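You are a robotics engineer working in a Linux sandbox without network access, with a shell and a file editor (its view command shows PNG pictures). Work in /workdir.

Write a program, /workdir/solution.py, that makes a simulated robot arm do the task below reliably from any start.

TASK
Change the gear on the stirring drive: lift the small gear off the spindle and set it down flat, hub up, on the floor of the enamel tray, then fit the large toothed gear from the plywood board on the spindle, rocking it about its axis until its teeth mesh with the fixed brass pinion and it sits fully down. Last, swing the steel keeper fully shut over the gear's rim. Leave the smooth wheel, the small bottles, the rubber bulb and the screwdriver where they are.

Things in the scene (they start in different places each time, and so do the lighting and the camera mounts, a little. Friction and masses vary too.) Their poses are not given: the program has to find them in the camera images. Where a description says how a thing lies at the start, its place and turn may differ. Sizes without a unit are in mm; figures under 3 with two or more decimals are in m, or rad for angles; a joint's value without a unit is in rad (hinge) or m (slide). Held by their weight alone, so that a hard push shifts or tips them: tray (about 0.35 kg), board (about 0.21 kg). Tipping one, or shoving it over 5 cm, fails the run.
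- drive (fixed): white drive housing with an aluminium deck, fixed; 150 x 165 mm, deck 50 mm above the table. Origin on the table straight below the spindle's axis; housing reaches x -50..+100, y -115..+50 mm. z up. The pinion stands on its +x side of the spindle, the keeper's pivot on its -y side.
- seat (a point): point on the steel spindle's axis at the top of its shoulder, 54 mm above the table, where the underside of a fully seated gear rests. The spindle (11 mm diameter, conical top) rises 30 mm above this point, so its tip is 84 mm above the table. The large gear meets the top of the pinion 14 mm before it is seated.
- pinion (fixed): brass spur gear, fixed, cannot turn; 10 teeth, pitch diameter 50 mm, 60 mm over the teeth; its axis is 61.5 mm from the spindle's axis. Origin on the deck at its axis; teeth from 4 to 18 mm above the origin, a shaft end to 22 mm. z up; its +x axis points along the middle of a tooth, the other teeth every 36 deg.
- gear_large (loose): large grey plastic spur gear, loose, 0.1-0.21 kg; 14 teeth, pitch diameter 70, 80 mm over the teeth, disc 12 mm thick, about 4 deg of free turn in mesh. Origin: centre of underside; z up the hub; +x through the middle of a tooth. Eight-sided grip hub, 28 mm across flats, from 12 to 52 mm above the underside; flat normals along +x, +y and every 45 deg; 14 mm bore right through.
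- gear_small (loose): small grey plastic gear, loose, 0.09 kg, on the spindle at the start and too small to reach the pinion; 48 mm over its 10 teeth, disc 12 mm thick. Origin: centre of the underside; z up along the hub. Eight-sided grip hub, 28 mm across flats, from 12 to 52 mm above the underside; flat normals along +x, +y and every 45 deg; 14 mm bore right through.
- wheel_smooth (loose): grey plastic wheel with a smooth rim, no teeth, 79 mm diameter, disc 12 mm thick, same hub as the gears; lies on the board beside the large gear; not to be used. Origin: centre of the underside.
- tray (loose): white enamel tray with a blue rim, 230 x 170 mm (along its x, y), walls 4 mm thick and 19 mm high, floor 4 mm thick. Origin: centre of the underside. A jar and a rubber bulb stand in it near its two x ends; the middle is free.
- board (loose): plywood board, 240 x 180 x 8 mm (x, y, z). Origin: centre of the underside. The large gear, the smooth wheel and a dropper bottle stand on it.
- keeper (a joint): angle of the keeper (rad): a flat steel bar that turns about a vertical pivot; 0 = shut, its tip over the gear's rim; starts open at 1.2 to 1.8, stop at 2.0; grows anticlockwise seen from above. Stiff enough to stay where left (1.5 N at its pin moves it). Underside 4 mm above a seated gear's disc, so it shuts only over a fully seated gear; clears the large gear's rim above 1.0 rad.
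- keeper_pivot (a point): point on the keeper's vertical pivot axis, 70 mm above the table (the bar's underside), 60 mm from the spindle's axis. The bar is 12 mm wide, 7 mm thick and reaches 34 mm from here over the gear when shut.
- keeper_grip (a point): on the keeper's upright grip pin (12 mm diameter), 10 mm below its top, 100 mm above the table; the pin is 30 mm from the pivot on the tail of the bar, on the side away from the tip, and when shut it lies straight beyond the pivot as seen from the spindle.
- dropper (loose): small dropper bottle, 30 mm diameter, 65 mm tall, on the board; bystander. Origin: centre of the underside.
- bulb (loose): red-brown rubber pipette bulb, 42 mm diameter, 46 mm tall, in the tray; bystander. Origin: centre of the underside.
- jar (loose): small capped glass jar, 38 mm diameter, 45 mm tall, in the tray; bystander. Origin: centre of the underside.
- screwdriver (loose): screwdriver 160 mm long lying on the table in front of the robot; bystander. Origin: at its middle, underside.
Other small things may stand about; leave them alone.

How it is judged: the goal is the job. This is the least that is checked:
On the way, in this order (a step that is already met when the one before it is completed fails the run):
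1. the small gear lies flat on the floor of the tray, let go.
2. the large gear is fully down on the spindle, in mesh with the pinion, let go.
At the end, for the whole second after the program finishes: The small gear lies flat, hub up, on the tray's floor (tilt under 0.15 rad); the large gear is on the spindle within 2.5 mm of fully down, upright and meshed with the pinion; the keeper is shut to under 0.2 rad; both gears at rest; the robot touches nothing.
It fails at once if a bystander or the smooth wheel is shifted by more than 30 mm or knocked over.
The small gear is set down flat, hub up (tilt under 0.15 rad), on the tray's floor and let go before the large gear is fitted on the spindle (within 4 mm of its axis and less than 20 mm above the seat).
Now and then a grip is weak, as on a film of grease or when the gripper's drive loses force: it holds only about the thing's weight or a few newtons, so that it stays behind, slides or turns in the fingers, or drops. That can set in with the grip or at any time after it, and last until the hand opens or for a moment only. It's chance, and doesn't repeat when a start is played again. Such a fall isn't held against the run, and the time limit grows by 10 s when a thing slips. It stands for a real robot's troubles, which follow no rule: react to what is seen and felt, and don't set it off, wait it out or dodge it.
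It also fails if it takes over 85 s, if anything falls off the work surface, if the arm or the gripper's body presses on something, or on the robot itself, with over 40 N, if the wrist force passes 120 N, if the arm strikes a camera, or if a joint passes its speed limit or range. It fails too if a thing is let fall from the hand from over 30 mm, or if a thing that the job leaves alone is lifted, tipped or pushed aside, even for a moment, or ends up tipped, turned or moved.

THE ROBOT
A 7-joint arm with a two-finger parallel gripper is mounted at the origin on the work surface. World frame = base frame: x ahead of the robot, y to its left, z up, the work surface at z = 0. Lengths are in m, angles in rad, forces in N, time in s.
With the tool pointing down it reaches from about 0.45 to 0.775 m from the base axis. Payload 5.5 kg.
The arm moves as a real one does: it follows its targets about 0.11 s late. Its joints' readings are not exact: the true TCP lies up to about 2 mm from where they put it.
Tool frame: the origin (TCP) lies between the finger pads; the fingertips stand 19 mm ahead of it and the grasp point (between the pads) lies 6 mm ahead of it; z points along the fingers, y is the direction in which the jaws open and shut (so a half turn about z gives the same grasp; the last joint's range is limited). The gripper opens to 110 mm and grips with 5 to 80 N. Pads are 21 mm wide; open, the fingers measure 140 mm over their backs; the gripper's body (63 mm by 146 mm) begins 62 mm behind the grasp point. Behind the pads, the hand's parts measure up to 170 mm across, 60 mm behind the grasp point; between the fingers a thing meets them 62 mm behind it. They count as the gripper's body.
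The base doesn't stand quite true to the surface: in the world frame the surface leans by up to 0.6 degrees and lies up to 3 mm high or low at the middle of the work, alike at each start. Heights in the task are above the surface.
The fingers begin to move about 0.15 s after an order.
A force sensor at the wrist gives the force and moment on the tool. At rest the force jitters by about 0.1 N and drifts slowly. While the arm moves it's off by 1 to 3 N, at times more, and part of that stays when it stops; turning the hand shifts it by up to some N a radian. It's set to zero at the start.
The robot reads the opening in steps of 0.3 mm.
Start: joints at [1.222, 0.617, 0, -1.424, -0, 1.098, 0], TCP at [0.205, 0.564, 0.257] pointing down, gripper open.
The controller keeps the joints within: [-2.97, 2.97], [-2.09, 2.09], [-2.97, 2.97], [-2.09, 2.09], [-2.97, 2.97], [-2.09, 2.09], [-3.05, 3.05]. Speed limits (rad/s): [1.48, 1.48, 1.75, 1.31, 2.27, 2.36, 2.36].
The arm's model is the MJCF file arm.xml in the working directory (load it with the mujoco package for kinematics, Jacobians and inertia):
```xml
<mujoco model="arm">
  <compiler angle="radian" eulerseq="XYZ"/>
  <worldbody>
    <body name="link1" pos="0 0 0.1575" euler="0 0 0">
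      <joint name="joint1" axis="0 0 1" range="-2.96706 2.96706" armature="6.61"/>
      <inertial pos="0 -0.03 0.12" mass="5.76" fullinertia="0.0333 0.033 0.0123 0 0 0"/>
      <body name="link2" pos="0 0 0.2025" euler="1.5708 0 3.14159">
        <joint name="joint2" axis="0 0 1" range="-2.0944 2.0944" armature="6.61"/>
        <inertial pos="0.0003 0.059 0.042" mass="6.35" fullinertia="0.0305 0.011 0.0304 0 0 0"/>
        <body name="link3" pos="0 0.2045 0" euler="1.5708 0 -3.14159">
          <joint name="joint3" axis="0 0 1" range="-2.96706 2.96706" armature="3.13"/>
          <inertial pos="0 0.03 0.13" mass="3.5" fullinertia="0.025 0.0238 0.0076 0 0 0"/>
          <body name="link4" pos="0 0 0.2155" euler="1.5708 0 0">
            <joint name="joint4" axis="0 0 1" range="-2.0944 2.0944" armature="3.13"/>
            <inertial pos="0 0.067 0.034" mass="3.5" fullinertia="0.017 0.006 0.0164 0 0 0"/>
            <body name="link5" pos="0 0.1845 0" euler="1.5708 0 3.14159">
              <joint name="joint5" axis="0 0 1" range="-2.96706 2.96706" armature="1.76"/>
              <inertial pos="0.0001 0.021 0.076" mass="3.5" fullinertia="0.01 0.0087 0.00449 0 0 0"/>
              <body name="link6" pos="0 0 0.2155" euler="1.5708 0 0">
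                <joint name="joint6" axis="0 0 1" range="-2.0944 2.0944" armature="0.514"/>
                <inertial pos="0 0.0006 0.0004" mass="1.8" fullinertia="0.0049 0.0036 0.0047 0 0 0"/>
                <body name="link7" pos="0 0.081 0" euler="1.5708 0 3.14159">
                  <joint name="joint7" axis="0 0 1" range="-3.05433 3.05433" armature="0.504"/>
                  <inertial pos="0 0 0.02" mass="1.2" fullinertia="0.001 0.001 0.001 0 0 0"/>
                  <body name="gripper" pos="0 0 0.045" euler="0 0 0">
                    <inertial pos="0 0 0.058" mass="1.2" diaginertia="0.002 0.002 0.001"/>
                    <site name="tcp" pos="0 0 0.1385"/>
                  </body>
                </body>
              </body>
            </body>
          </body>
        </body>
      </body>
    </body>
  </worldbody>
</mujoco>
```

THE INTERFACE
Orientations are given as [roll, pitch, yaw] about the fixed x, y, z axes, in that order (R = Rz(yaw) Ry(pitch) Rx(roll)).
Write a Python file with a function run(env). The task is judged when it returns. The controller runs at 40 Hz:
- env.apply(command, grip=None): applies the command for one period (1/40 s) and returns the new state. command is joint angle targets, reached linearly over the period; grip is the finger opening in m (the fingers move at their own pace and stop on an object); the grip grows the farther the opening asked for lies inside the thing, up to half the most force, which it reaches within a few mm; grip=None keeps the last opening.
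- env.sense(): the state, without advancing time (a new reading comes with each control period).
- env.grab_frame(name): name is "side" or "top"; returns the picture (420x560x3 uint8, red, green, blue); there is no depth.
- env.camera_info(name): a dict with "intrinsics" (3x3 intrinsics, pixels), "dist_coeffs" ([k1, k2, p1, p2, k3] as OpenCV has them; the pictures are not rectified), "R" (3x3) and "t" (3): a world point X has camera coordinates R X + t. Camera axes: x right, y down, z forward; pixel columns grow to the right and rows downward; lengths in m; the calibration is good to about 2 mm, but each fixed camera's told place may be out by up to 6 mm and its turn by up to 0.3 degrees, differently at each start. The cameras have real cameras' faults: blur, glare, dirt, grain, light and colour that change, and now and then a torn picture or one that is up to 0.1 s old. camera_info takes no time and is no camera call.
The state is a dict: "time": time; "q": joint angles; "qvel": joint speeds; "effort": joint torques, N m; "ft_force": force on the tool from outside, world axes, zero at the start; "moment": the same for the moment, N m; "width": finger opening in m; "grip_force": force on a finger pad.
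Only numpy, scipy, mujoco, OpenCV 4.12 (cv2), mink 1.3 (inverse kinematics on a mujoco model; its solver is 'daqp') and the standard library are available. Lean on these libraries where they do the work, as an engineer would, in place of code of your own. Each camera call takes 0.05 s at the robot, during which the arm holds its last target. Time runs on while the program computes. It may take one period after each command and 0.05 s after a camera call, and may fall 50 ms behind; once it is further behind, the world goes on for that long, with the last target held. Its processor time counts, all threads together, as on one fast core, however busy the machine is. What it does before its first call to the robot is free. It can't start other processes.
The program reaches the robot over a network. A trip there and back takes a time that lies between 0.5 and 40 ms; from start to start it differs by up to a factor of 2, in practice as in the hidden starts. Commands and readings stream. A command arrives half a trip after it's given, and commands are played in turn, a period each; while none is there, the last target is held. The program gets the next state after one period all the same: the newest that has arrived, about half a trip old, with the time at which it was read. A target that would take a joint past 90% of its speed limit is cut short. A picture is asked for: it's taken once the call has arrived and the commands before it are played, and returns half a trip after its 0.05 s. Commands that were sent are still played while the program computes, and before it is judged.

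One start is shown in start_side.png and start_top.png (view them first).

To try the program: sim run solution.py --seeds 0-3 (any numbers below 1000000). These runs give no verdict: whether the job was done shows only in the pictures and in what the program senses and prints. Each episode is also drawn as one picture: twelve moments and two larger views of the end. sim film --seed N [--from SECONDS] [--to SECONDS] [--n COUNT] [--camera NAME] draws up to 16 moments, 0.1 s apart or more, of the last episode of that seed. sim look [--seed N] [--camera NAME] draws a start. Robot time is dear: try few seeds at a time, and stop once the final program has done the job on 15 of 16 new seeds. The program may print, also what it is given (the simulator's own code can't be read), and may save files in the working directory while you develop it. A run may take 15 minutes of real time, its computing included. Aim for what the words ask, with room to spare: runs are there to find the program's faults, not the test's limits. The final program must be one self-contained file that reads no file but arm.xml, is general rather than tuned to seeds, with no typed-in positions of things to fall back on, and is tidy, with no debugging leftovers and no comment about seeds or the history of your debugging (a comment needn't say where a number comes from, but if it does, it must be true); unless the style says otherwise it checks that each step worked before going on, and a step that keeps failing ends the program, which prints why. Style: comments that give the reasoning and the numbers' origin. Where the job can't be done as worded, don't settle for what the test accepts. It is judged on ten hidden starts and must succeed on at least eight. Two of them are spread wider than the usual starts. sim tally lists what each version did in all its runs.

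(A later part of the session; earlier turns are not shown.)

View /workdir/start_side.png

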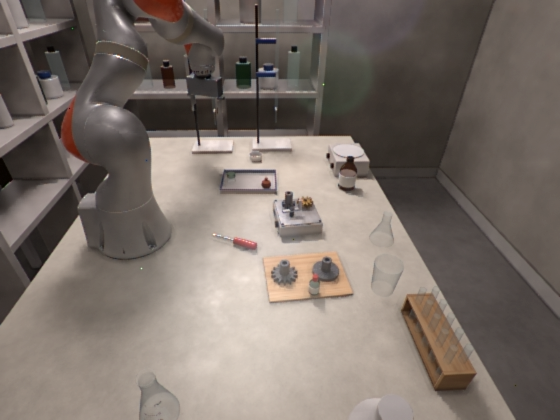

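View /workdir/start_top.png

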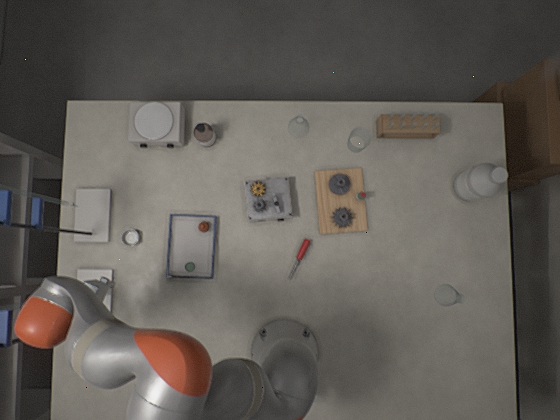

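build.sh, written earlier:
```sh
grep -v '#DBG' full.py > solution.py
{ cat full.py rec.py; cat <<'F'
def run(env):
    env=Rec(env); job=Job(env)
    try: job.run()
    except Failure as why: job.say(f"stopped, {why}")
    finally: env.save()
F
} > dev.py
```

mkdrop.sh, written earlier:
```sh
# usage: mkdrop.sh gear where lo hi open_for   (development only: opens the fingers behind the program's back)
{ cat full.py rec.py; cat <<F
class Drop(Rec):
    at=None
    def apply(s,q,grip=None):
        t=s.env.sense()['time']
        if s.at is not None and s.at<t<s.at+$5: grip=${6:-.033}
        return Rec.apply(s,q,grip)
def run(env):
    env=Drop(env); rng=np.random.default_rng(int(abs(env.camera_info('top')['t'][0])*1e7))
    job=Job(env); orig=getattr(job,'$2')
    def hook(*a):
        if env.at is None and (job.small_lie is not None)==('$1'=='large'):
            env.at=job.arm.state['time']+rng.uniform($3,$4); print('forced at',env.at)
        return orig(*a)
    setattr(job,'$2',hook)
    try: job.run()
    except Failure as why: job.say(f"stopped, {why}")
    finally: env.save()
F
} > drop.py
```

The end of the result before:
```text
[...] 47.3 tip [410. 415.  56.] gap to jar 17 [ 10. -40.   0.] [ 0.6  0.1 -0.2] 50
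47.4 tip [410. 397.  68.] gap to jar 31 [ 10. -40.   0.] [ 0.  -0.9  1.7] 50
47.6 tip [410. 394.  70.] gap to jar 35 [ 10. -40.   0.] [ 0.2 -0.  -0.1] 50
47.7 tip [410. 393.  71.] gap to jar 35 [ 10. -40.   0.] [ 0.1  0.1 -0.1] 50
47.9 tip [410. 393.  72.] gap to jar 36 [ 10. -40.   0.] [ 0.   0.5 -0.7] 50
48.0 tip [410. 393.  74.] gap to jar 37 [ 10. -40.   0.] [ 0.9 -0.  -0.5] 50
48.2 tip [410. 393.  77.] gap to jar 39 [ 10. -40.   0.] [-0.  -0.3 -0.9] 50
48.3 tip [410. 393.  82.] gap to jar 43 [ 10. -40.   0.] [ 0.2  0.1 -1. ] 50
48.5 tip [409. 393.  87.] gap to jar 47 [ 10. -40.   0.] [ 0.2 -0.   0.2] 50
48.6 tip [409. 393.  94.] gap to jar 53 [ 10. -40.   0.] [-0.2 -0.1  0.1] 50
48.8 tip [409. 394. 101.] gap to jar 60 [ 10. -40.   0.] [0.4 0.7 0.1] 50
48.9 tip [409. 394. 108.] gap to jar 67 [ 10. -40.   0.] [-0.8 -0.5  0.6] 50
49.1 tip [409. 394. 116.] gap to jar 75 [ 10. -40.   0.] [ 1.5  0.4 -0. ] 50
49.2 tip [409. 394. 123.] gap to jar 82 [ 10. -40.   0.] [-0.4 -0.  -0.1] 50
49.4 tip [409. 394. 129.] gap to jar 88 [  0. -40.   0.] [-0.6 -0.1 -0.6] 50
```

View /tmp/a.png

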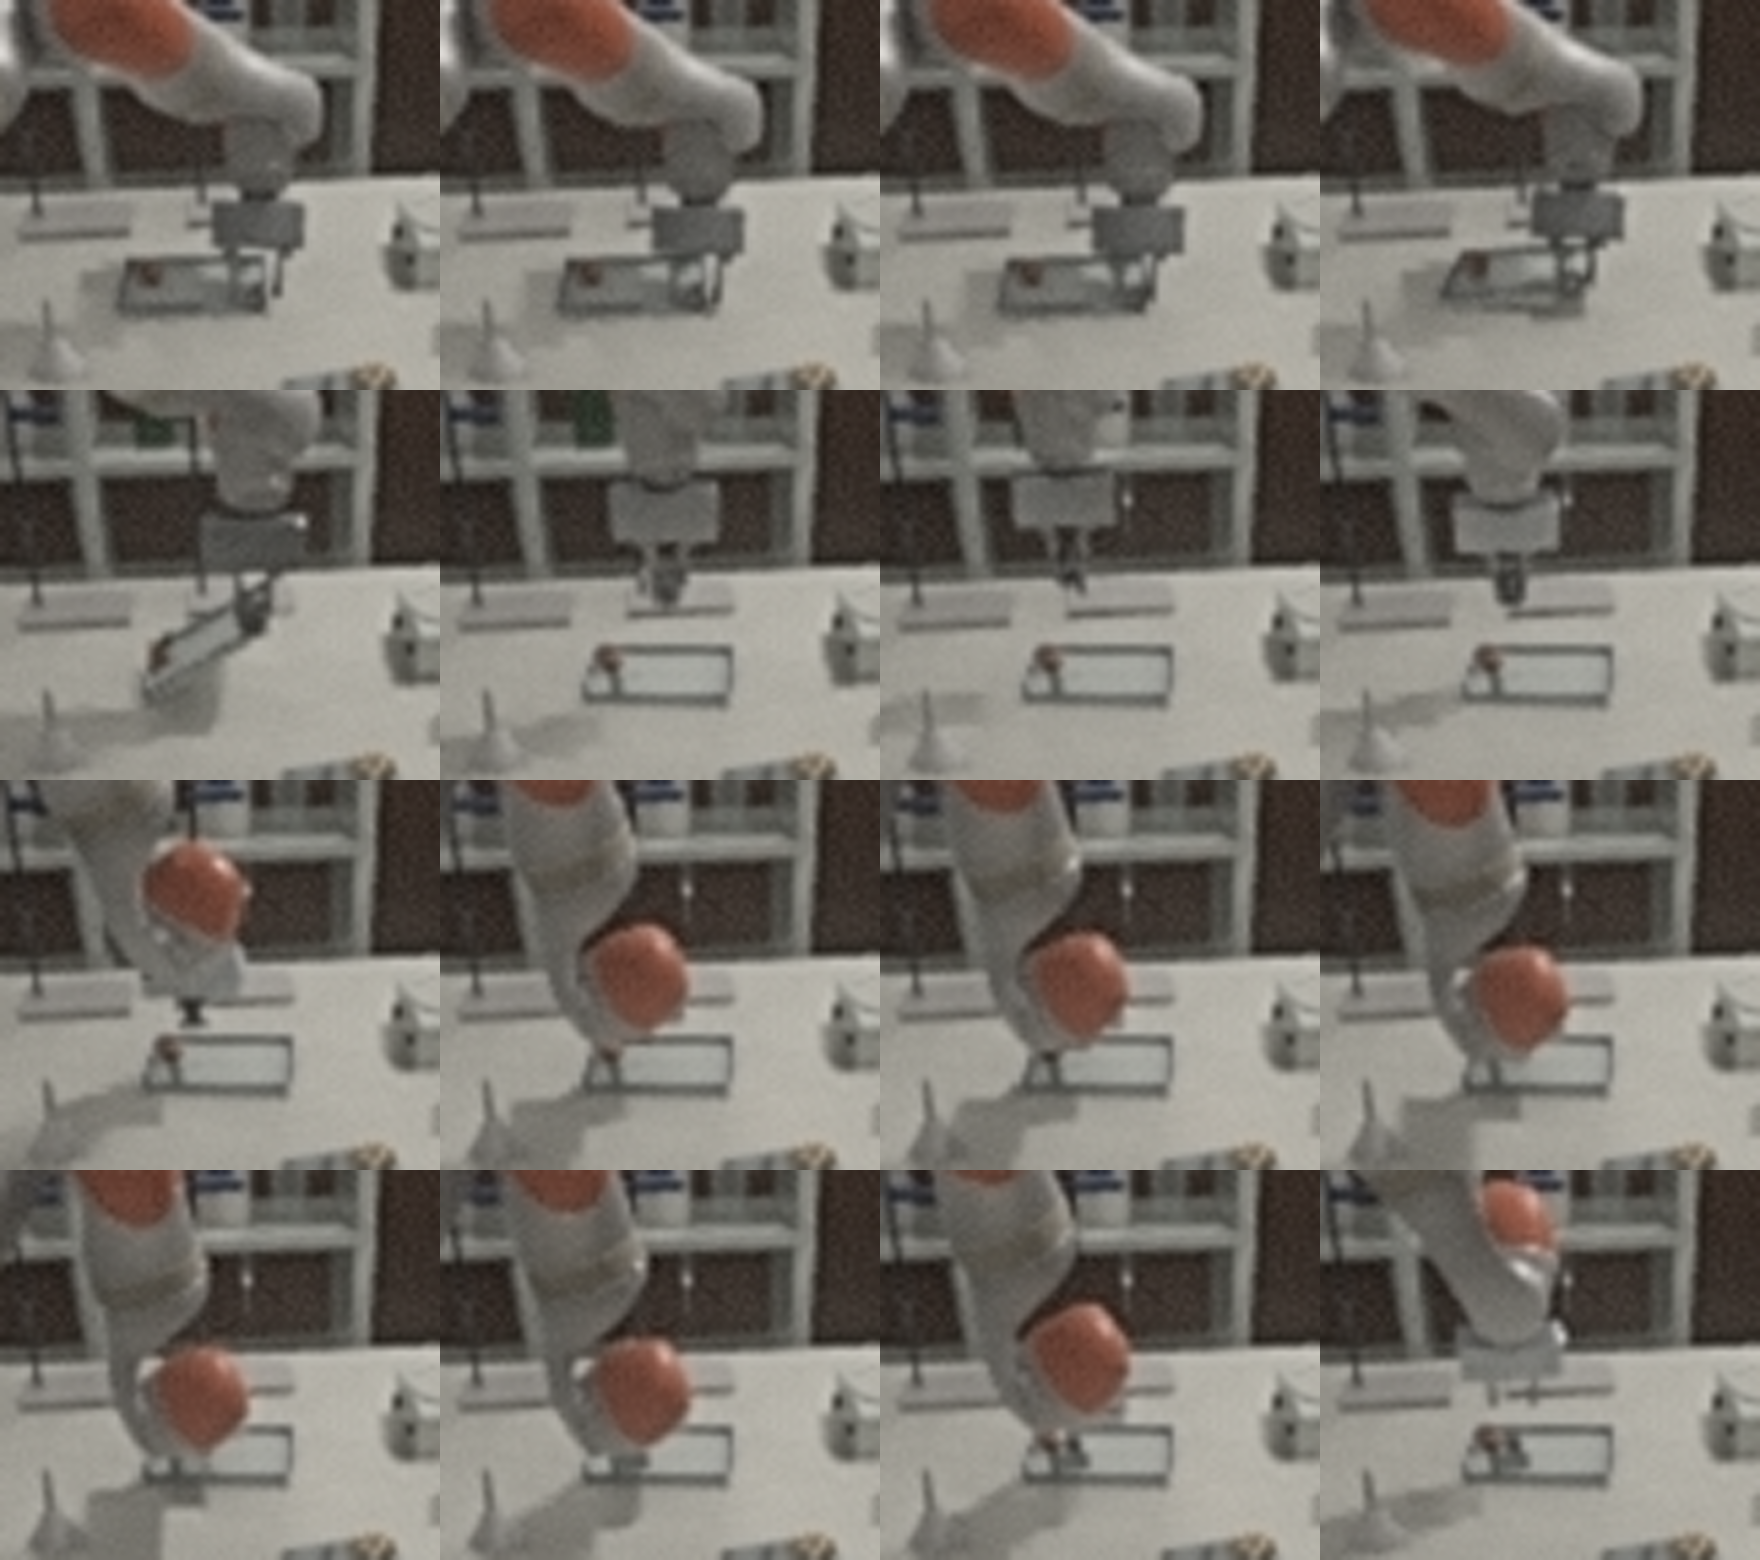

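```bash
cd /workdir; ls . dev; cat dev/build.sh dev/mkdrop.sh; cat dev/full.py
```

```text
.:
arm.xml
dev
pics
solution.py
start_side.png
start_top.png

dev:
arm0.py
body.py
build.sh
cap.py
crop.py
data
dev.py
drop.py
dropsim.py
ed1.py
ed2.py
ed3.py
ed4.py
ed5.py
ed6.py
ed7.py
exp1.py
full.py
head.py
mkdrop.sh
mont.py
percep.py
probes.py
rec.py
show.py
slips.py
t1.py
t2.py
t3.py
t4.py
util.py
v.py
v2.py
v3.py
grep -v '#DBG' full.py > solution.py
{ cat full.py rec.py; cat <<'F'
def run(env):
    env=Rec(env); job=Job(env)
    try: job.run()
    except Failure as why: job.say(f"stopped, {why}")
    finally: env.save()
F
} > dev.py
# usage: mkdrop.sh gear where lo hi open_for   (development only: opens the fingers behind the program's back)
{ cat full.py rec.py; cat <<F
class Drop(Rec):
    at=None
    def apply(s,q,grip=None):
        t=s.env.sense()['time']
        if t>84 and not hasattr(s,'sv'): s.sv=1; s.save()
        if s.at is not None and s.at<t<s.at+$5: grip=${6:-.033}
        return Rec.apply(s,q,grip)
def run(env):
    env=Drop(env); rng=np.random.default_rng(int(abs(env.camera_info('top')['t'][0])*1e7))
    job=Job(env); orig=getattr(job,'$2')
    def hook(*a):
        if env.at is None and (job.small_lie is not None)==('$1'=='large'):
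            env.at=job.arm.state['time']+rng.uniform($3,$4); print('forced at',env.at)
        return orig(*a)
    setattr(job,'$2',hook)
    try: job.run()
    except Failure as why: job.say(f"stopped, {why}")
    finally: env.save()
F
} > drop.py
"""Change the gear on the stirring drive.

The top camera finds things, but at 3.5 mm a pixel and from a mount that may be a centimetre
out, while a gear has only 1.5 mm of play on the spindle. So the fine work is done by touch: the
hand feels where the spindle is through the small gear, which also calibrates the camera, and
every height is found by touching down. A gear that slips away is looked for with both cameras,
stood up again if need be, and the step is repeated.

Lengths are in m, angles in rad, forces in N. A pose on the table is (x, y, yaw).
"""
from collections import namedtuple

import cv2
import mink
import mujoco
import numpy as np
from scipy.ndimage import map_coordinates
from scipy.optimize import minimize

# Sizes from the task. Heights are above the table, places in the drive's frame.
DECK_Z, SEAT_Z, PINION_TOP, SPINDLE_TOP = 0.050, 0.054, 0.068, 0.084
KEEPER_TOP, PIN_TOP, PIN_ARM, PIN_WIDTH = 0.077, 0.110, 0.030, 0.012
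PINION_XY, PIVOT_XY = np.array([0.0615, 0.0]), np.array([0.0, -0.060])
HOUSING_XY, HOUSING_HALF = np.array([0.025, -0.0325]), np.array([0.075, 0.0825])
BOARD_HALF, BOARD_Z = np.array([0.120, 0.090]), 0.008
TRAY_HALF, TRAY_Z, TRAY_RIM_Z = np.array([0.115, 0.085]), 0.004, 0.021
DISC, HUB_TOP, HUB_WIDTH, TOOTH_PITCH = 0.012, 0.052, 0.028, 2 * np.pi / 14
RIM_Z = BOARD_Z + DISC - 0.003  # where the top camera sees the outline of a disc on the board
# The deck's screws, measured in the top pictures: 10 mm in from the housing's corners.
SCREWS = np.array([[-0.040, 0.040], [0.090, 0.040], [-0.040, -0.105], [0.090, -0.105]])

# `settles`: a lean from which the gear, once let go, tips onto its underside with room to spare.
Gear = namedtuple("Gear", "name radius settles")
SMALL, LARGE = Gear("small gear", 0.024, 0.3), Gear("large gear", 0.040, 0.55)

DT = 1 / 40
TIP_AHEAD, PAD_BEHIND = 0.019, 0.013  # fingertips ahead of the TCP; grasp point behind the tips
JOINT_SPEEDS = np.array([1.48, 1.48, 1.75, 1.31, 2.27, 2.36, 2.36])
MODEL = mujoco.MjModel.from_xml_path("arm.xml")

# Fingertips above the disc when a hub is gripped: 2 mm over the pinion once the gear is seated.
GRIP_GAP = 0.004
# Opening that passes round a hub (30.3 mm over its corners) yet lands on the small gear's disc.
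AROUND_HUB = 0.038
# Fingertip height for carrying: the gear clears the keeper's pin, the tallest thing, by 19 mm.
TRAVEL_Z = 0.145
# How far a surface may be from its told height: 0.6 degrees of lean over half a metre, the
# table's 3 mm and the arm's 2 mm.
HEIGHT_DOUBT = 0.010


class Failure(Exception):
    """A step did not work; the text says why."""


# ---------------------------------------------------------------------------------- geometry

def rot(angle):
    c, s = np.cos(angle), np.sin(angle)
    return np.array([[c, -s], [s, c]])


def unit(angle):
    return np.stack([np.cos(angle), np.sin(angle)], -1)


def bearing(xy):
    return np.arctan2(xy[1], xy[0])


def wrap(angle, period):
    """The equivalent of `angle` nearest to zero."""
    return (angle + period / 2) % period - period / 2


def ring(radius, count):
    return radius * unit(np.arange(count) * 2 * np.pi / count)


def grid(low, high, step):
    axes = [np.arange(a, b + step / 2, step) for a, b in zip(low, high)]
    return np.stack(np.meshgrid(*axes, indexing="ij"), -1)


def to_world(pose, points):
    return np.asarray(points) @ rot(pose[2]).T + pose[:2]


def to_local(pose, points):
    return (np.asarray(points) - pose[:2]) @ rot(pose[2])


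def inside(pose, half, points):
    return np.all(abs(to_local(pose, points)) < half, axis=-1)


def maximise(score, start, steps, budget=200):
    """Place and value of a local maximum of `score`; `steps` gives each variable's scale."""
    start, steps = np.asarray(start, float), np.asarray(steps, float)
    simplex = np.vstack([np.zeros(len(start)), np.eye(len(start))])
    best = minimize(lambda u: -score(start + u * steps), simplex[0], method="Nelder-Mead",
                    options=dict(initial_simplex=simplex, xatol=0.03, fatol=np.inf, maxfev=budget))
    return start + best.x * steps, -best.fun


def peaks(score, points, count=1, apart=0.0):
    """The best `count` places of a score map that lie at least `apart` from each other."""
    score, found = score.copy(), []
    for _ in range(count):
        found.append(points[np.unravel_index(score.argmax(), score.shape)])
        score[np.linalg.norm(points - found[-1], axis=-1) < apart] = -np.inf
    return found


def work_area(step):
    """Table points within the arm's reach, with room for the things that overhang it."""
    return grid((0.15, -0.72), (0.96, 0.72), step)


# ------------------------------------------------------------------------- seeing the layout

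def blur(channel, pixels):
    return cv2.GaussianBlur(channel, (0, 0), pixels)


class Picture:
    """Several frames of a still scene, merged, and sampled at world points."""

    def __init__(self, frames, info):
        self.info, self.nudge = info, np.zeros(2)
        stack = np.array(frames, np.float32)
        # The exposure flickers: level it. Dropping each pixel's extremes removes a torn frame.
        level = stack[:, ::4, ::4].mean(axis=(1, 2), keepdims=True)
        stack *= level.mean(axis=0) / level
        rgb = (stack.sum(0) - stack.max(0) - stack.min(0)) / (len(frames) - 2)
        # Stuck pixels are in every frame; the lens blurs real detail, so they stand far outside
        # the range of their eight neighbours.
        around = np.ones((3, 3), np.uint8)
        around[1, 1] = 0
        stuck = (rgb > cv2.dilate(rgb, around) + 50) | (rgb < 0.4 * cv2.erode(rgb, around) - 5)
        rgb = np.where(stuck.any(axis=2, keepdims=True), cv2.medianBlur(rgb, 3), rgb) + 4
        # Logarithms turn the light's strength and tint into offsets, which contrasts cancel.
        self.light = np.log(rgb.mean(axis=2))
        self.warm = np.log(rgb[..., 0] / rgb[..., 2])
        self.red = np.log(rgb[..., 0] / rgb[..., 1])

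    def pixels(self, xy, z):
        """(column, row) of world points: OpenCV's lens model, without projectPoints' Jacobian."""
        R, K = self.info["R"], self.info["intrinsics"]
        cam = np.asarray(xy) @ R[:, :2].T + np.asarray(z)[..., None] * R[:, 2] + self.info["t"]
        x, y = cam[..., 0] / cam[..., 2], cam[..., 1] / cam[..., 2]
        k1, k2, p1, p2, k3 = self.info["dist_coeffs"]
        r2 = x * x + y * y
        gain = 1 + r2 * (k1 + r2 * (k2 + r2 * k3))
        u = x * gain + 2 * p1 * x * y + p2 * (r2 + 2 * x * x)
        v = y * gain + p1 * (r2 + 2 * y * y) + 2 * p2 * x * y
        return np.stack([K[0, 0] * u + K[0, 2], K[1, 1] * v + K[1, 2]], -1) + self.nudge

    def at(self, channel, xy, z):
        uv = self.pixels(xy, z)
        return map_coordinates(channel, [uv[..., 1], uv[..., 0]], order=1, mode="nearest")


class Rectangle:
    """A rectangle known by how warmth runs across its edge: (outward offset, weight) pairs."""

    def __init__(self, name, half, z, profile):
        self.name, self.z = name, z
        self.weights = np.array([weight for _, weight in profile])
        along, ones = np.linspace(-0.92, 0.92, 24), np.ones(24)
        self.points = np.array([
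            np.vstack([side for sign in (-1, 1) for side in (
                np.c_[along * half[0], sign * ones * (half[1] + offset)],
                np.c_[sign * ones * (half[0] + offset), along * half[1]])])
            for offset, _ in profile])

    def contrast(self, pic, pose):
        # Saturating it makes a faint edge all round beat a strong edge on two sides.
        across = self.weights @ pic.at(pic.warm, to_world(pose, self.points), self.z)
        return np.tanh(across / 0.15).mean()

    def find(self, pic):
        """Correlate the edge with a plan view at every turn, then refine the best three."""
        step, reach = 0.005, 33
        area = work_area(step)
        plan = pic.at(blur(pic.warm, 0.8), area, self.z)
        plan = np.clip(plan - np.median(plan), -0.3, 0.3)
        guesses = []
        for yaw in np.radians(range(-90, 90, 4)):
            kernel = np.zeros((2 * reach + 1,) * 2, np.float32)
            cells = np.rint(self.points @ rot(yaw).T / step).astype(int) + reach
            np.add.at(kernel, (cells[..., 0], cells[..., 1]), self.weights[:, None])
            response = cv2.filter2D(plan, -1, kernel, borderType=cv2.BORDER_CONSTANT)
            guesses.append([*area[np.unravel_index(response.argmax(), response.shape)], yaw])
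        guesses.sort(key=lambda pose: -self.contrast(pic, pose))
        fits = [maximise(lambda pose: self.contrast(pic, pose), guess, (0.003, 0.003, 0.02))
                for guess in guesses[:3]]
        pose, quality = max(fits, key=lambda fit: fit[1])
        if quality < 0.4:  # true fits score 0.7 to 1
            raise Failure(f"the {self.name} is not to be seen")
        return pose


# Plywood is warmer than the table beside it; the tray's blue rim is colder than both its sides.
BOARD = Rectangle("board", BOARD_HALF, BOARD_Z, [(-0.005, 1), (0.005, -1)])
TRAY = Rectangle("tray", TRAY_HALF, TRAY_RIM_Z, [(-0.011, 0.5), (-0.002, -1), (0.008, 0.5)])


def find_drive(pic):
    """The brass pinion gives the drive's place. The dark spots round it (four screws, the
    keeper's pivot, the pinion's shaft) tell it from other warm things and give the turn."""
    area = work_area(0.003)
    plan = pic.at(pic.warm, area, PINION_TOP)
    plan = np.clip(plan - np.median(plan), 0, 0.8)
    radius = np.linalg.norm(grid((-0.045, -0.045), (0.045, 0.045), 0.003), axis=-1)
    brass, deck = (radius > 0.006) & (radius < 0.024), (radius > 0.032) & (radius < 0.045)
    response = cv2.filter2D(plan, -1, brass / brass.sum() - deck / deck.sum())
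    spots = np.vstack([SCREWS, PIVOT_XY, PINION_XY])
    heights = np.array([DECK_Z] * 4 + [KEEPER_TOP, PINION_TOP + 0.004])[:, None]
    circles = np.array([ring(radius, 10) for radius in [0.007] * 4 + [0.011, 0.010]])

    def darkness(pose):
        centres = to_world(pose, spots)[:, None]
        around = np.median(pic.at(pic.light, centres + circles, heights), axis=1)
        middle = pic.at(pic.light, centres + ring(0.0015, 4), heights).mean(axis=1)
        return np.tanh((around - middle) / 0.4).mean()

    fits = []
    for pinion in peaks(response, area, 4, 0.04):
        poses = [np.r_[pinion - rot(yaw) @ PINION_XY, yaw] for yaw in np.radians(range(0, 360, 2))]
        fits.append(maximise(darkness, max(poses, key=darkness), (0.002, 0.002, 0.02)))
    pose, quality = max(fits, key=lambda fit: fit[1])
    if quality < 0.4:  # true fits score about 0.8
        raise Failure("the drive is not to be seen")
    return np.r_[pose[:2], wrap(pose[2], 2 * np.pi)]


def disc_contrast(pic, xy, inner, outer):
    """How much warmer a circle of wood is than a smaller circle of grey plastic inside it."""
    xy = np.asarray(xy)[..., None, :]
    # The coldest few samples may be the neighbour or the table, not wood.
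    wood = np.sort(pic.at(pic.warm, xy + ring(outer, 28), RIM_Z), axis=-1)[..., 3:].mean(axis=-1)
    return wood - pic.at(pic.warm, xy + ring(inner, 28), RIM_Z).mean(axis=-1)


def centre_disc(pic, guess):
    """Centre of an 80 mm disc on the board, from a guess within about 20 mm."""
    def fit(xy):
        return sum(disc_contrast(pic, xy, r, r + 0.008) for r in (0.028, 0.032, 0.036))

    near = guess + grid((-0.02, -0.02), (0.02, 0.02), 0.004)
    return maximise(fit, peaks(fit(near), near)[0], (0.002, 0.002))[0]


def find_discs(pic, board):
    """Centres of the large gear and the smooth wheel: two grey discs on the warm wood, of which
    the gear ripples 14 times round its pitch circle."""
    places = to_world(board, grid(0.03 - BOARD_HALF, BOARD_HALF - 0.03, 0.004))
    likeness = sum(disc_contrast(pic, places, inner, 0.045) for inner in (0.018, 0.028))
    wave = np.exp(14j * np.arange(112) * 2 * np.pi / 112)
    pitch_circles = np.array([ring(radius, 112) for radius in (0.033, 0.035, 0.037)])
    found = []
    for guess in peaks(likeness, places, 2, 0.07):
        centre = centre_disc(pic, guess)
        ripple = abs(np.mean(pic.at(pic.warm, centre + pitch_circles, RIM_Z) * wave))
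        found.append((ripple / abs(disc_contrast(pic, centre, 0.024, 0.046)), centre))
    (plain, wheel), (toothed, gear) = sorted(found, key=lambda item: item[0])
    if toothed < 2 * plain:  # the ratio is 4 or more in a fair picture
        raise Failure("the large gear can't be told from the smooth wheel")
    return gear, wheel


class Layout:
    """Where things stand at the start, in the top camera's version of the world frame."""

    STEP = 0.003

    def __init__(self, top, side):
        self.views = top, side
        self.board, self.tray, self.drive = BOARD.find(top), TRAY.find(top), find_drive(top)
        self.large, wheel = find_discs(top, self.board)

        # The two mounts are out differently: slide the side view until it agrees with the top.
        def agreement(nudge):
            side.nudge = nudge
            return BOARD.contrast(side, self.board) + TRAY.contrast(side, self.tray)

        side.nudge = max(grid((-7, -7), (7, 7), 0.5).reshape(-1, 2), key=agreement)

        # The dropper's cap and the bulb are red; the jar's dark green cap is at the other end.
        on_board = to_world(self.board, grid(-BOARD_HALF, BOARD_HALF, 0.003))
        dropper, = peaks(top.at(blur(top.red, 1), on_board, 0.068), on_board)
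        floor = to_world(self.tray, grid(0.02 - TRAY_HALF, TRAY_HALF - 0.02, 0.003))
        bulb, = peaks(top.at(blur(top.red, 3), floor, 0.030), floor)
< truncated lines 369-910 >
....003 < play < 0.005:
            raise Failure("the spindle was not felt clearly through the grip")
        self.spindle = arm.pos[:2].copy()
        self.shift = self.spindle - self.layout.drive[:2]
        return True

    def measure_seat(self):
        """Both gears' discs are 12 mm thick, so the small one shows what fully down feels like."""
        arm, told = self.arm, SEAT_Z + DISC
        arm.open(AROUND_HUB)
        arm.move(z=told + HEIGHT_DOUBT)
        arm.tare()
        self.seated = arm.touch(told - HEIGHT_DOUBT, told + 0.005)
        if self.seated is None:
            raise Failure("the small gear's disc can't be felt")
        self.rise = self.seated - told
        self.say(f"shift {np.round(self.shift*1e3,1)} rise {self.rise*1e3:.1f}") #DBG
        return True

    def feel_disc(self, then=0.0):
        """Height above fully down of a gear on the spindle, by resting the open fingers on its
        disc; None if there is none. The jaws lie along the drive's y, clear of the pinion."""
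        arm = self.arm
        arm.open(AROUND_HUB)
        jaw = arm.headings(self.layout.drive[2] + np.pi / 2, self.spindle, then)[0]
        arm.move(self.spindle, arm.pos[2] + 0.002, jaw)
        arm.tare()
        z = arm.touch(self.seated - 0.003, self.seated + 0.018)
        self.say(f"disc {z and (z-self.seated)*1e3}") #DBG
        # On the pinion it stands 14 mm high; anything well above that is not threaded on.
        return None if z is None or z > self.seated + 0.020 else z - self.seated

    # Picking up and setting down

    def grip_hub(self):
        """From resting on a disc, grip the hub. False if it is not between the fingers."""
        arm = self.arm
        arm.move(z=arm.pos[2] + GRIP_GAP)
        arm.holding = arm.close(HUB_WIDTH)
        self.held_at, self.held_lean = DISC + GRIP_GAP + PAD_BEHIND, 0.0
        self.say(f"gripped {arm.holding} {arm.width:.4f} {arm.state['grip_force']:.1f}") #DBG
        return arm.holding

    def lift(self):
        """Lift straight up. If the pads' force fails, put the gear back at once instead of
        carrying it off, and return False."""
        arm, start = self.arm, self.arm.pos[2]
        if not arm.follow(arm.path(z=self.clear_height()), until=arm.weak):
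            return True
        self.say("the grip is weak: putting the gear back")
        arm.tare()
        arm.touch(start - 0.002, start + 0.003, comply=True)
        arm.open(AROUND_HUB + 0.006)
        return False

    def stand(self, gear, places, floor):
        """Set the held gear down on its underside at one of `places`.
        Returns True if it was then felt to lie flat on the floor."""
        arm = self.arm
        # Beyond 45 degrees the hand comes too near the table: gravity does the rest.
        left = np.clip(beyond(self.held_lean, 0.78), -gear.settles, gear.settles)
        z = floor + self.held_at * np.cos(left) + gear.radius * np.sin(abs(left))
        options = [(np.r_[xy, z], jaw, left - self.held_lean, 0.001 * (rank + abs(jaw - arm.jaw)))
                   for rank, xy in enumerate(places)
                   for jaw in bearing(xy) + np.pi / 2 + np.radians(range(-135, 136, 15))]
        tips, jaw, tilt = self.roomiest(options, 0.044)
        self.carry(gear, tips[:2], jaw)
        # The gear may have slid up to 36 mm down the fingers without falling.
        arm.move(z=tips[2] + 0.042, tilt=tilt)
        arm.tare()
        if arm.touch(tips[2] - HEIGHT_DOUBT - 0.01, tips[2] + 0.008) is None:
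            raise Failure(f"nothing was felt under the {gear.name}")
        self.say(f"floor {(arm.pos[2]-tips[2])*1e3:.1f}") #DBG
        if self.held_lean:
            arm.open(0.050)
            back = arm.pos - 0.05 * hand_rotation(jaw, tilt)[:, 2]
            arm.move(back[:2], back[2])
            return False
        arm.open(AROUND_HUB)
        disc = floor + DISC + self.rise
        z = arm.touch(disc - HEIGHT_DOUBT, disc + HEIGHT_DOUBT)
        self.say(f"flat {z and (z-disc)*1e3}") #DBG
        return z is not None and z < disc + HEIGHT_DOUBT

    # After a fall

    def search(self, gear):
        """Go back to the start pose, where the arm hides and shades what it did in the first
        pictures, and find the gear by what has changed since."""
        layout, (pos, jaw) = self.layout, self.home
        self.go_up()
        self.arm.opening = 0.110
        self.arm.move(z=0.20)  # over the glassware on the way
        self.arm.move(pos[:2], pos[2], jaw)
        self.arm.wait(0.2)
        if gear is SMALL:
            taken, ignored = Lie(SMALL, layout.drive[:2], SEAT_Z), []
        else:
            taken, ignored = Lie(LARGE, layout.large, BOARD_Z), [self.small_lie]
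        self.views = self.look()
        lie = find_gear(layout, self.views, gear, taken, ignored, self.refuted)
        self.say(f"the {gear.name} is at {np.round(lie.origin, 3)}, leaning {lie.angle:.2f} rad")
        return lie

    def threaded(self, lie):
        """If it seems to sit on the spindle, go there, so that the next round feels for it."""
        if lie.angle > 0.35 or np.linalg.norm(lie.origin[:2] - self.layout.drive[:2]) > 0.008:
            return False
        self.go_over(self.spindle, self.arm.headings(self.layout.drive[2] + np.pi / 2, self.spindle)[0])
        return True

    def grip_fallen(self, lie):
        """Grip the hub with the jaws square to the gear's axis. If it lies on its side, the hand
        leans towards the hub, to share the righting between this lean and the opposite one."""
        arm, held_at, opening = self.arm, 0.036, 0.052
        grasp = lie.origin + held_at * lie.axis
        angle = lie.angle if lie.angle > 0.15 else 0.0
        options = []
        for towards in [lie.towards] if angle else np.radians(range(0, 180, 15)):
            for jaw in arm.headings(towards + np.pi / 2, grasp):
                sign = np.sign(np.cos(jaw - towards - np.pi / 2))
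                for tilt in {min(angle, 0.8), 0.0, 0.3, 0.55, 0.8}:
                    if abs(angle - tilt) < 1.55:
                        options.append((grasp, jaw, sign * tilt, 0.02 * (angle - tilt) ** 2))
        tips, jaw, tilt = self.roomiest(options, opening)
        ahead = hand_rotation(jaw, tilt)[:, 2]
        start = tips - 0.06 * ahead
        arm.opening = opening
        self.go_over(start[:2], jaw)
        arm.move(z=start[2], tilt=tilt)
        arm.tare()
        if arm.touch(tips[2], tips[2] + 0.008, direction=ahead) is not None:
            self.say(f"stopped short {(arm.pos[2]-tips[2])*1e3:.1f}") #DBG
            arm.move(z=arm.pos[2] + 0.002)
        if not arm.close(HUB_WIDTH):
            self.say(f"width {arm.width}") #DBG
            arm.move(start[:2], start[2])
            self.refuted.append(lie)
            raise Failure("the fallen gear's hub is not between the fingers")
        arm.holding, self.held_at = True, held_at
        self.held_lean = angle * np.sign(np.cos(jaw - lie.towards - np.pi / 2)) - tilt
        arm.move(z=arm.pos[2] + 0.025)
        self.go_up()

    # The three parts of the task

    def move_small(self):
        tray = self.layout.tray
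        if self.arm.holding:
            # The middle is free; further across the tray there may be more room for a leaning hand.
            flat = self.stand(SMALL, to_world(tray, [(0, 0), (0, -0.03), (0, 0.03)]), TRAY_Z)
            self.small_lie = Lie(SMALL, self.arm.pos[:2] - self.shift, TRAY_Z)
            return flat
        if self.over_spindle() and self.feel_disc() is not None and self.grip_hub():
            self.lift()
            return False
        self.small_lie = lie = self.search(SMALL)
        if lie.angle < 0.12 and inside(tray, TRAY_HALF - 0.003 - SMALL.radius, lie.origin[:2]):
            return True
        if not self.threaded(lie):
            self.grip_fallen(lie)
        return False

    def pick_large(self):
        """Two grips at right angles slide the gear into the middle of the hand, so that its
        bore is where the small gear's was."""
        arm, (place, floor), self.large = self.arm, self.large, None
        xy, disc = place + self.shift, floor + DISC + self.rise
        self.go_up()
        arm.opening = 0.054
        self.go_over(xy, arm.headings(bearing(xy), xy, np.pi / 2)[0])
        arm.move(z=disc + HEIGHT_DOUBT + 0.002)
        if not arm.close(HUB_WIDTH):
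            raise Failure("the large gear's hub is not where the camera saw it")
        arm.open(0.050)
        arm.move(jaw=arm.jaw + np.pi / 2)
        arm.tare()
        if arm.touch(disc - HEIGHT_DOUBT, disc + 0.006) is None or not self.grip_hub():
            raise Failure("the large gear's disc can't be felt")
        if not self.lift():
            self.large = place, floor

    def meshing_jaw(self):
        """With the jaws towards the pinion, the pads' faces take its one-sided push."""
        return self.arm.headings(self.layout.drive[2], self.spindle)[0]

    def regrip_on_spindle(self):
        """Left on the pinion, the gear sits cocked. Grip it from the height at which it would
        lie level there, and raise it clear so that the pads can straighten it."""
        arm = self.arm
        arm.move(z=max(arm.pos[2], self.seated + PINION_TOP - SEAT_Z), jaw=self.meshing_jaw())
        if not self.grip_hub():
            return False
        arm.follow(arm.path(z=arm.pos[2] + 0.007), 0.5)
        return True

    def rock(self):
        """Press the gear on the pinion with 8 N and rock it, through more than a tooth's pitch
        each way, until it gives. At 0.22 rad/s the 4 degrees of free turn last 0.3 s, twice the
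        arm's delay."""
        arm, pressed = self.arm, False
        swings = iter(arm.jaw + TOOTH_PITCH * np.array([0.3, -0.8, 0.8]))
        goal = next(swings)
        for _ in range(round(7 / DT)):
            if pressed:
                arm.jaw += np.clip(goal - arm.jaw, -0.22 * DT, 0.22 * DT)
                if abs(goal - arm.jaw) < 1e-6:
                    goal = next(swings, goal)
            arm.pos[2] -= np.clip(0.0004 * (8 - arm.force[2]), -0.003, 0.003) * DT
            arm.give_way()
            arm.step()
            # Meshed teeth no longer carry the gear, and they resist the turn.
            if (pressed and arm.force[2] < 2.5) or abs(arm.twist) > 0.4 or arm.weak():
                arm.jaw += wrap(arm.measure()[1] - arm.jaw, np.pi)
                return
            pressed = pressed or arm.force[2] > 5

    def mesh(self):
        """Lower the held gear over the spindle, rock it into mesh and let go."""
        arm, down = self.arm, self.seated + GRIP_GAP
        arm.tare()
        for rocked in range(3):
            z = arm.touch(self.seated - 0.003, down + SPINDLE_TOP - SEAT_Z + 0.002, comply=True)
            self.say(f"fit {z and (z-down)*1e3} {np.round((arm.pos[:2]-self.spindle)*1e3,1)} {arm.jaw:.3f}") #DBG
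            if z is None:
                raise Failure("nothing was felt under the large gear")
            if z > down + 0.022:
                # Too high for the pinion: it has slid down the fingers, or sits on the spindle's tip.
                arm.move(z=z + 0.001)
                if arm.centre_in_play() is None:
                    raise Failure("the large gear's bore missed the spindle")
                break
            if z < down + 0.002 or arm.weak() or rocked == 2:
                break
            self.rock()
        arm.open(AROUND_HUB)

    def fit_large(self):
        arm, layout = self.arm, self.layout
        if arm.holding:  # picked up after a fall, or held so that it would not go on: start afresh
            if self.stand(LARGE, [layout.large], BOARD_Z):
                self.large = arm.pos[:2] - self.shift, BOARD_Z
            return False
        height = self.feel_disc(then=-1.8) if self.over_spindle() else None  # the keeper comes next
        if height is not None and height < 0.0015:
            return True
        if height is not None and self.regrip_on_spindle():
            self.mesh()
        elif self.large is not None:
            self.pick_large()
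            if arm.holding:
                self.carry(LARGE, self.spindle, self.meshing_jaw())
                self.mesh()
        else:
            lie = self.search(LARGE)
            xy = lie.origin[:2]
            floor = float(layout.heights(0.015, cv2.erode)(xy))
            # The hand's body passes 85 mm over the floor and, turning, sweeps 95 mm around.
            level, roomy = layout.heights(0.015)(xy) == floor, layout.heights(0.095)(xy) < floor + 0.08
            if lie.angle < 0.2 and level and roomy:
                # Against the wood, colour gives a finer centre than the silhouette.
                on_wood = inside(layout.board, BOARD_HALF - 0.035, xy)
                self.large = centre_disc(self.views[0], xy) if on_wood else xy, floor
            elif not self.threaded(lie):
                self.grip_fallen(lie)
        return False

    def shut_keeper(self):
        """The steel bar hardly shows on the aluminium deck, so its angle is not looked for:
        jaws closing across the pin's whole range bring it to the middle of that range."""
        arm, yaw, middle = self.arm, self.layout.drive[2], self.keeper
        pivot, z = self.spindle + rot(yaw) @ PIVOT_XY, KEEPER_TOP + 0.015 + self.rise

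        def pin(angle):
            return pivot + PIN_ARM * unit(yaw + angle - np.pi / 2)

        arm.open(max(arm.width, 0.030))
        arm.move(z=PIN_TOP + 0.008 + self.rise)
        arm.opening = 0.046  # takes in 0.55 rad either way
        arm.move(pin(middle), jaw=arm.headings(yaw + middle, pivot, -middle - 0.2)[0])
        arm.tare(0.1)
        if arm.touch(z, z) is not None or not arm.close(PIN_WIDTH):
            self.keeper = max(middle - 0.5, 0.3)  # a falling gear may have knocked it round
            raise Failure("the pin is not between the fingers")
        self.keeper = 0.3  # where to feel for it again if the swing falls short
        # Caged rather than gripped, the pin keeps to its own circle without straining the pivot.
        arm.open(PIN_WIDTH + 0.002)
        shut_jaw = arm.jaw - middle

        def at(angle):
            return np.r_[pin(angle), z], shut_jaw + angle, 0.0

        arm.follow(lambda u: at(middle + u * (0.15 - middle)), 1.5)
        arm.tare()
        for angle in np.arange(0.15, -0.25, -0.25 * DT):
            arm.pos, arm.jaw, _ = at(angle)
            arm.step()
            if arm.force[:2] @ unit(yaw + angle) > 4:
                break
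        else:
            raise Failure("the keeper's stop was not felt")
        self.say(f"stop {angle:.3f}") #DBG
        # The pin trails the target by about 0.08 rad: the cage's slack and the arm's delay.
        if angle > 0.03:
            raise Failure("the keeper is stuck short of shut")
        arm.open(0.030)
        self.go_up()
        arm.wait(0.2)
        return True


def run(env):
    job = Job(env)
    try:
        job.run()
    except Failure as why:
        job.say(f"stopped, {why}")
```

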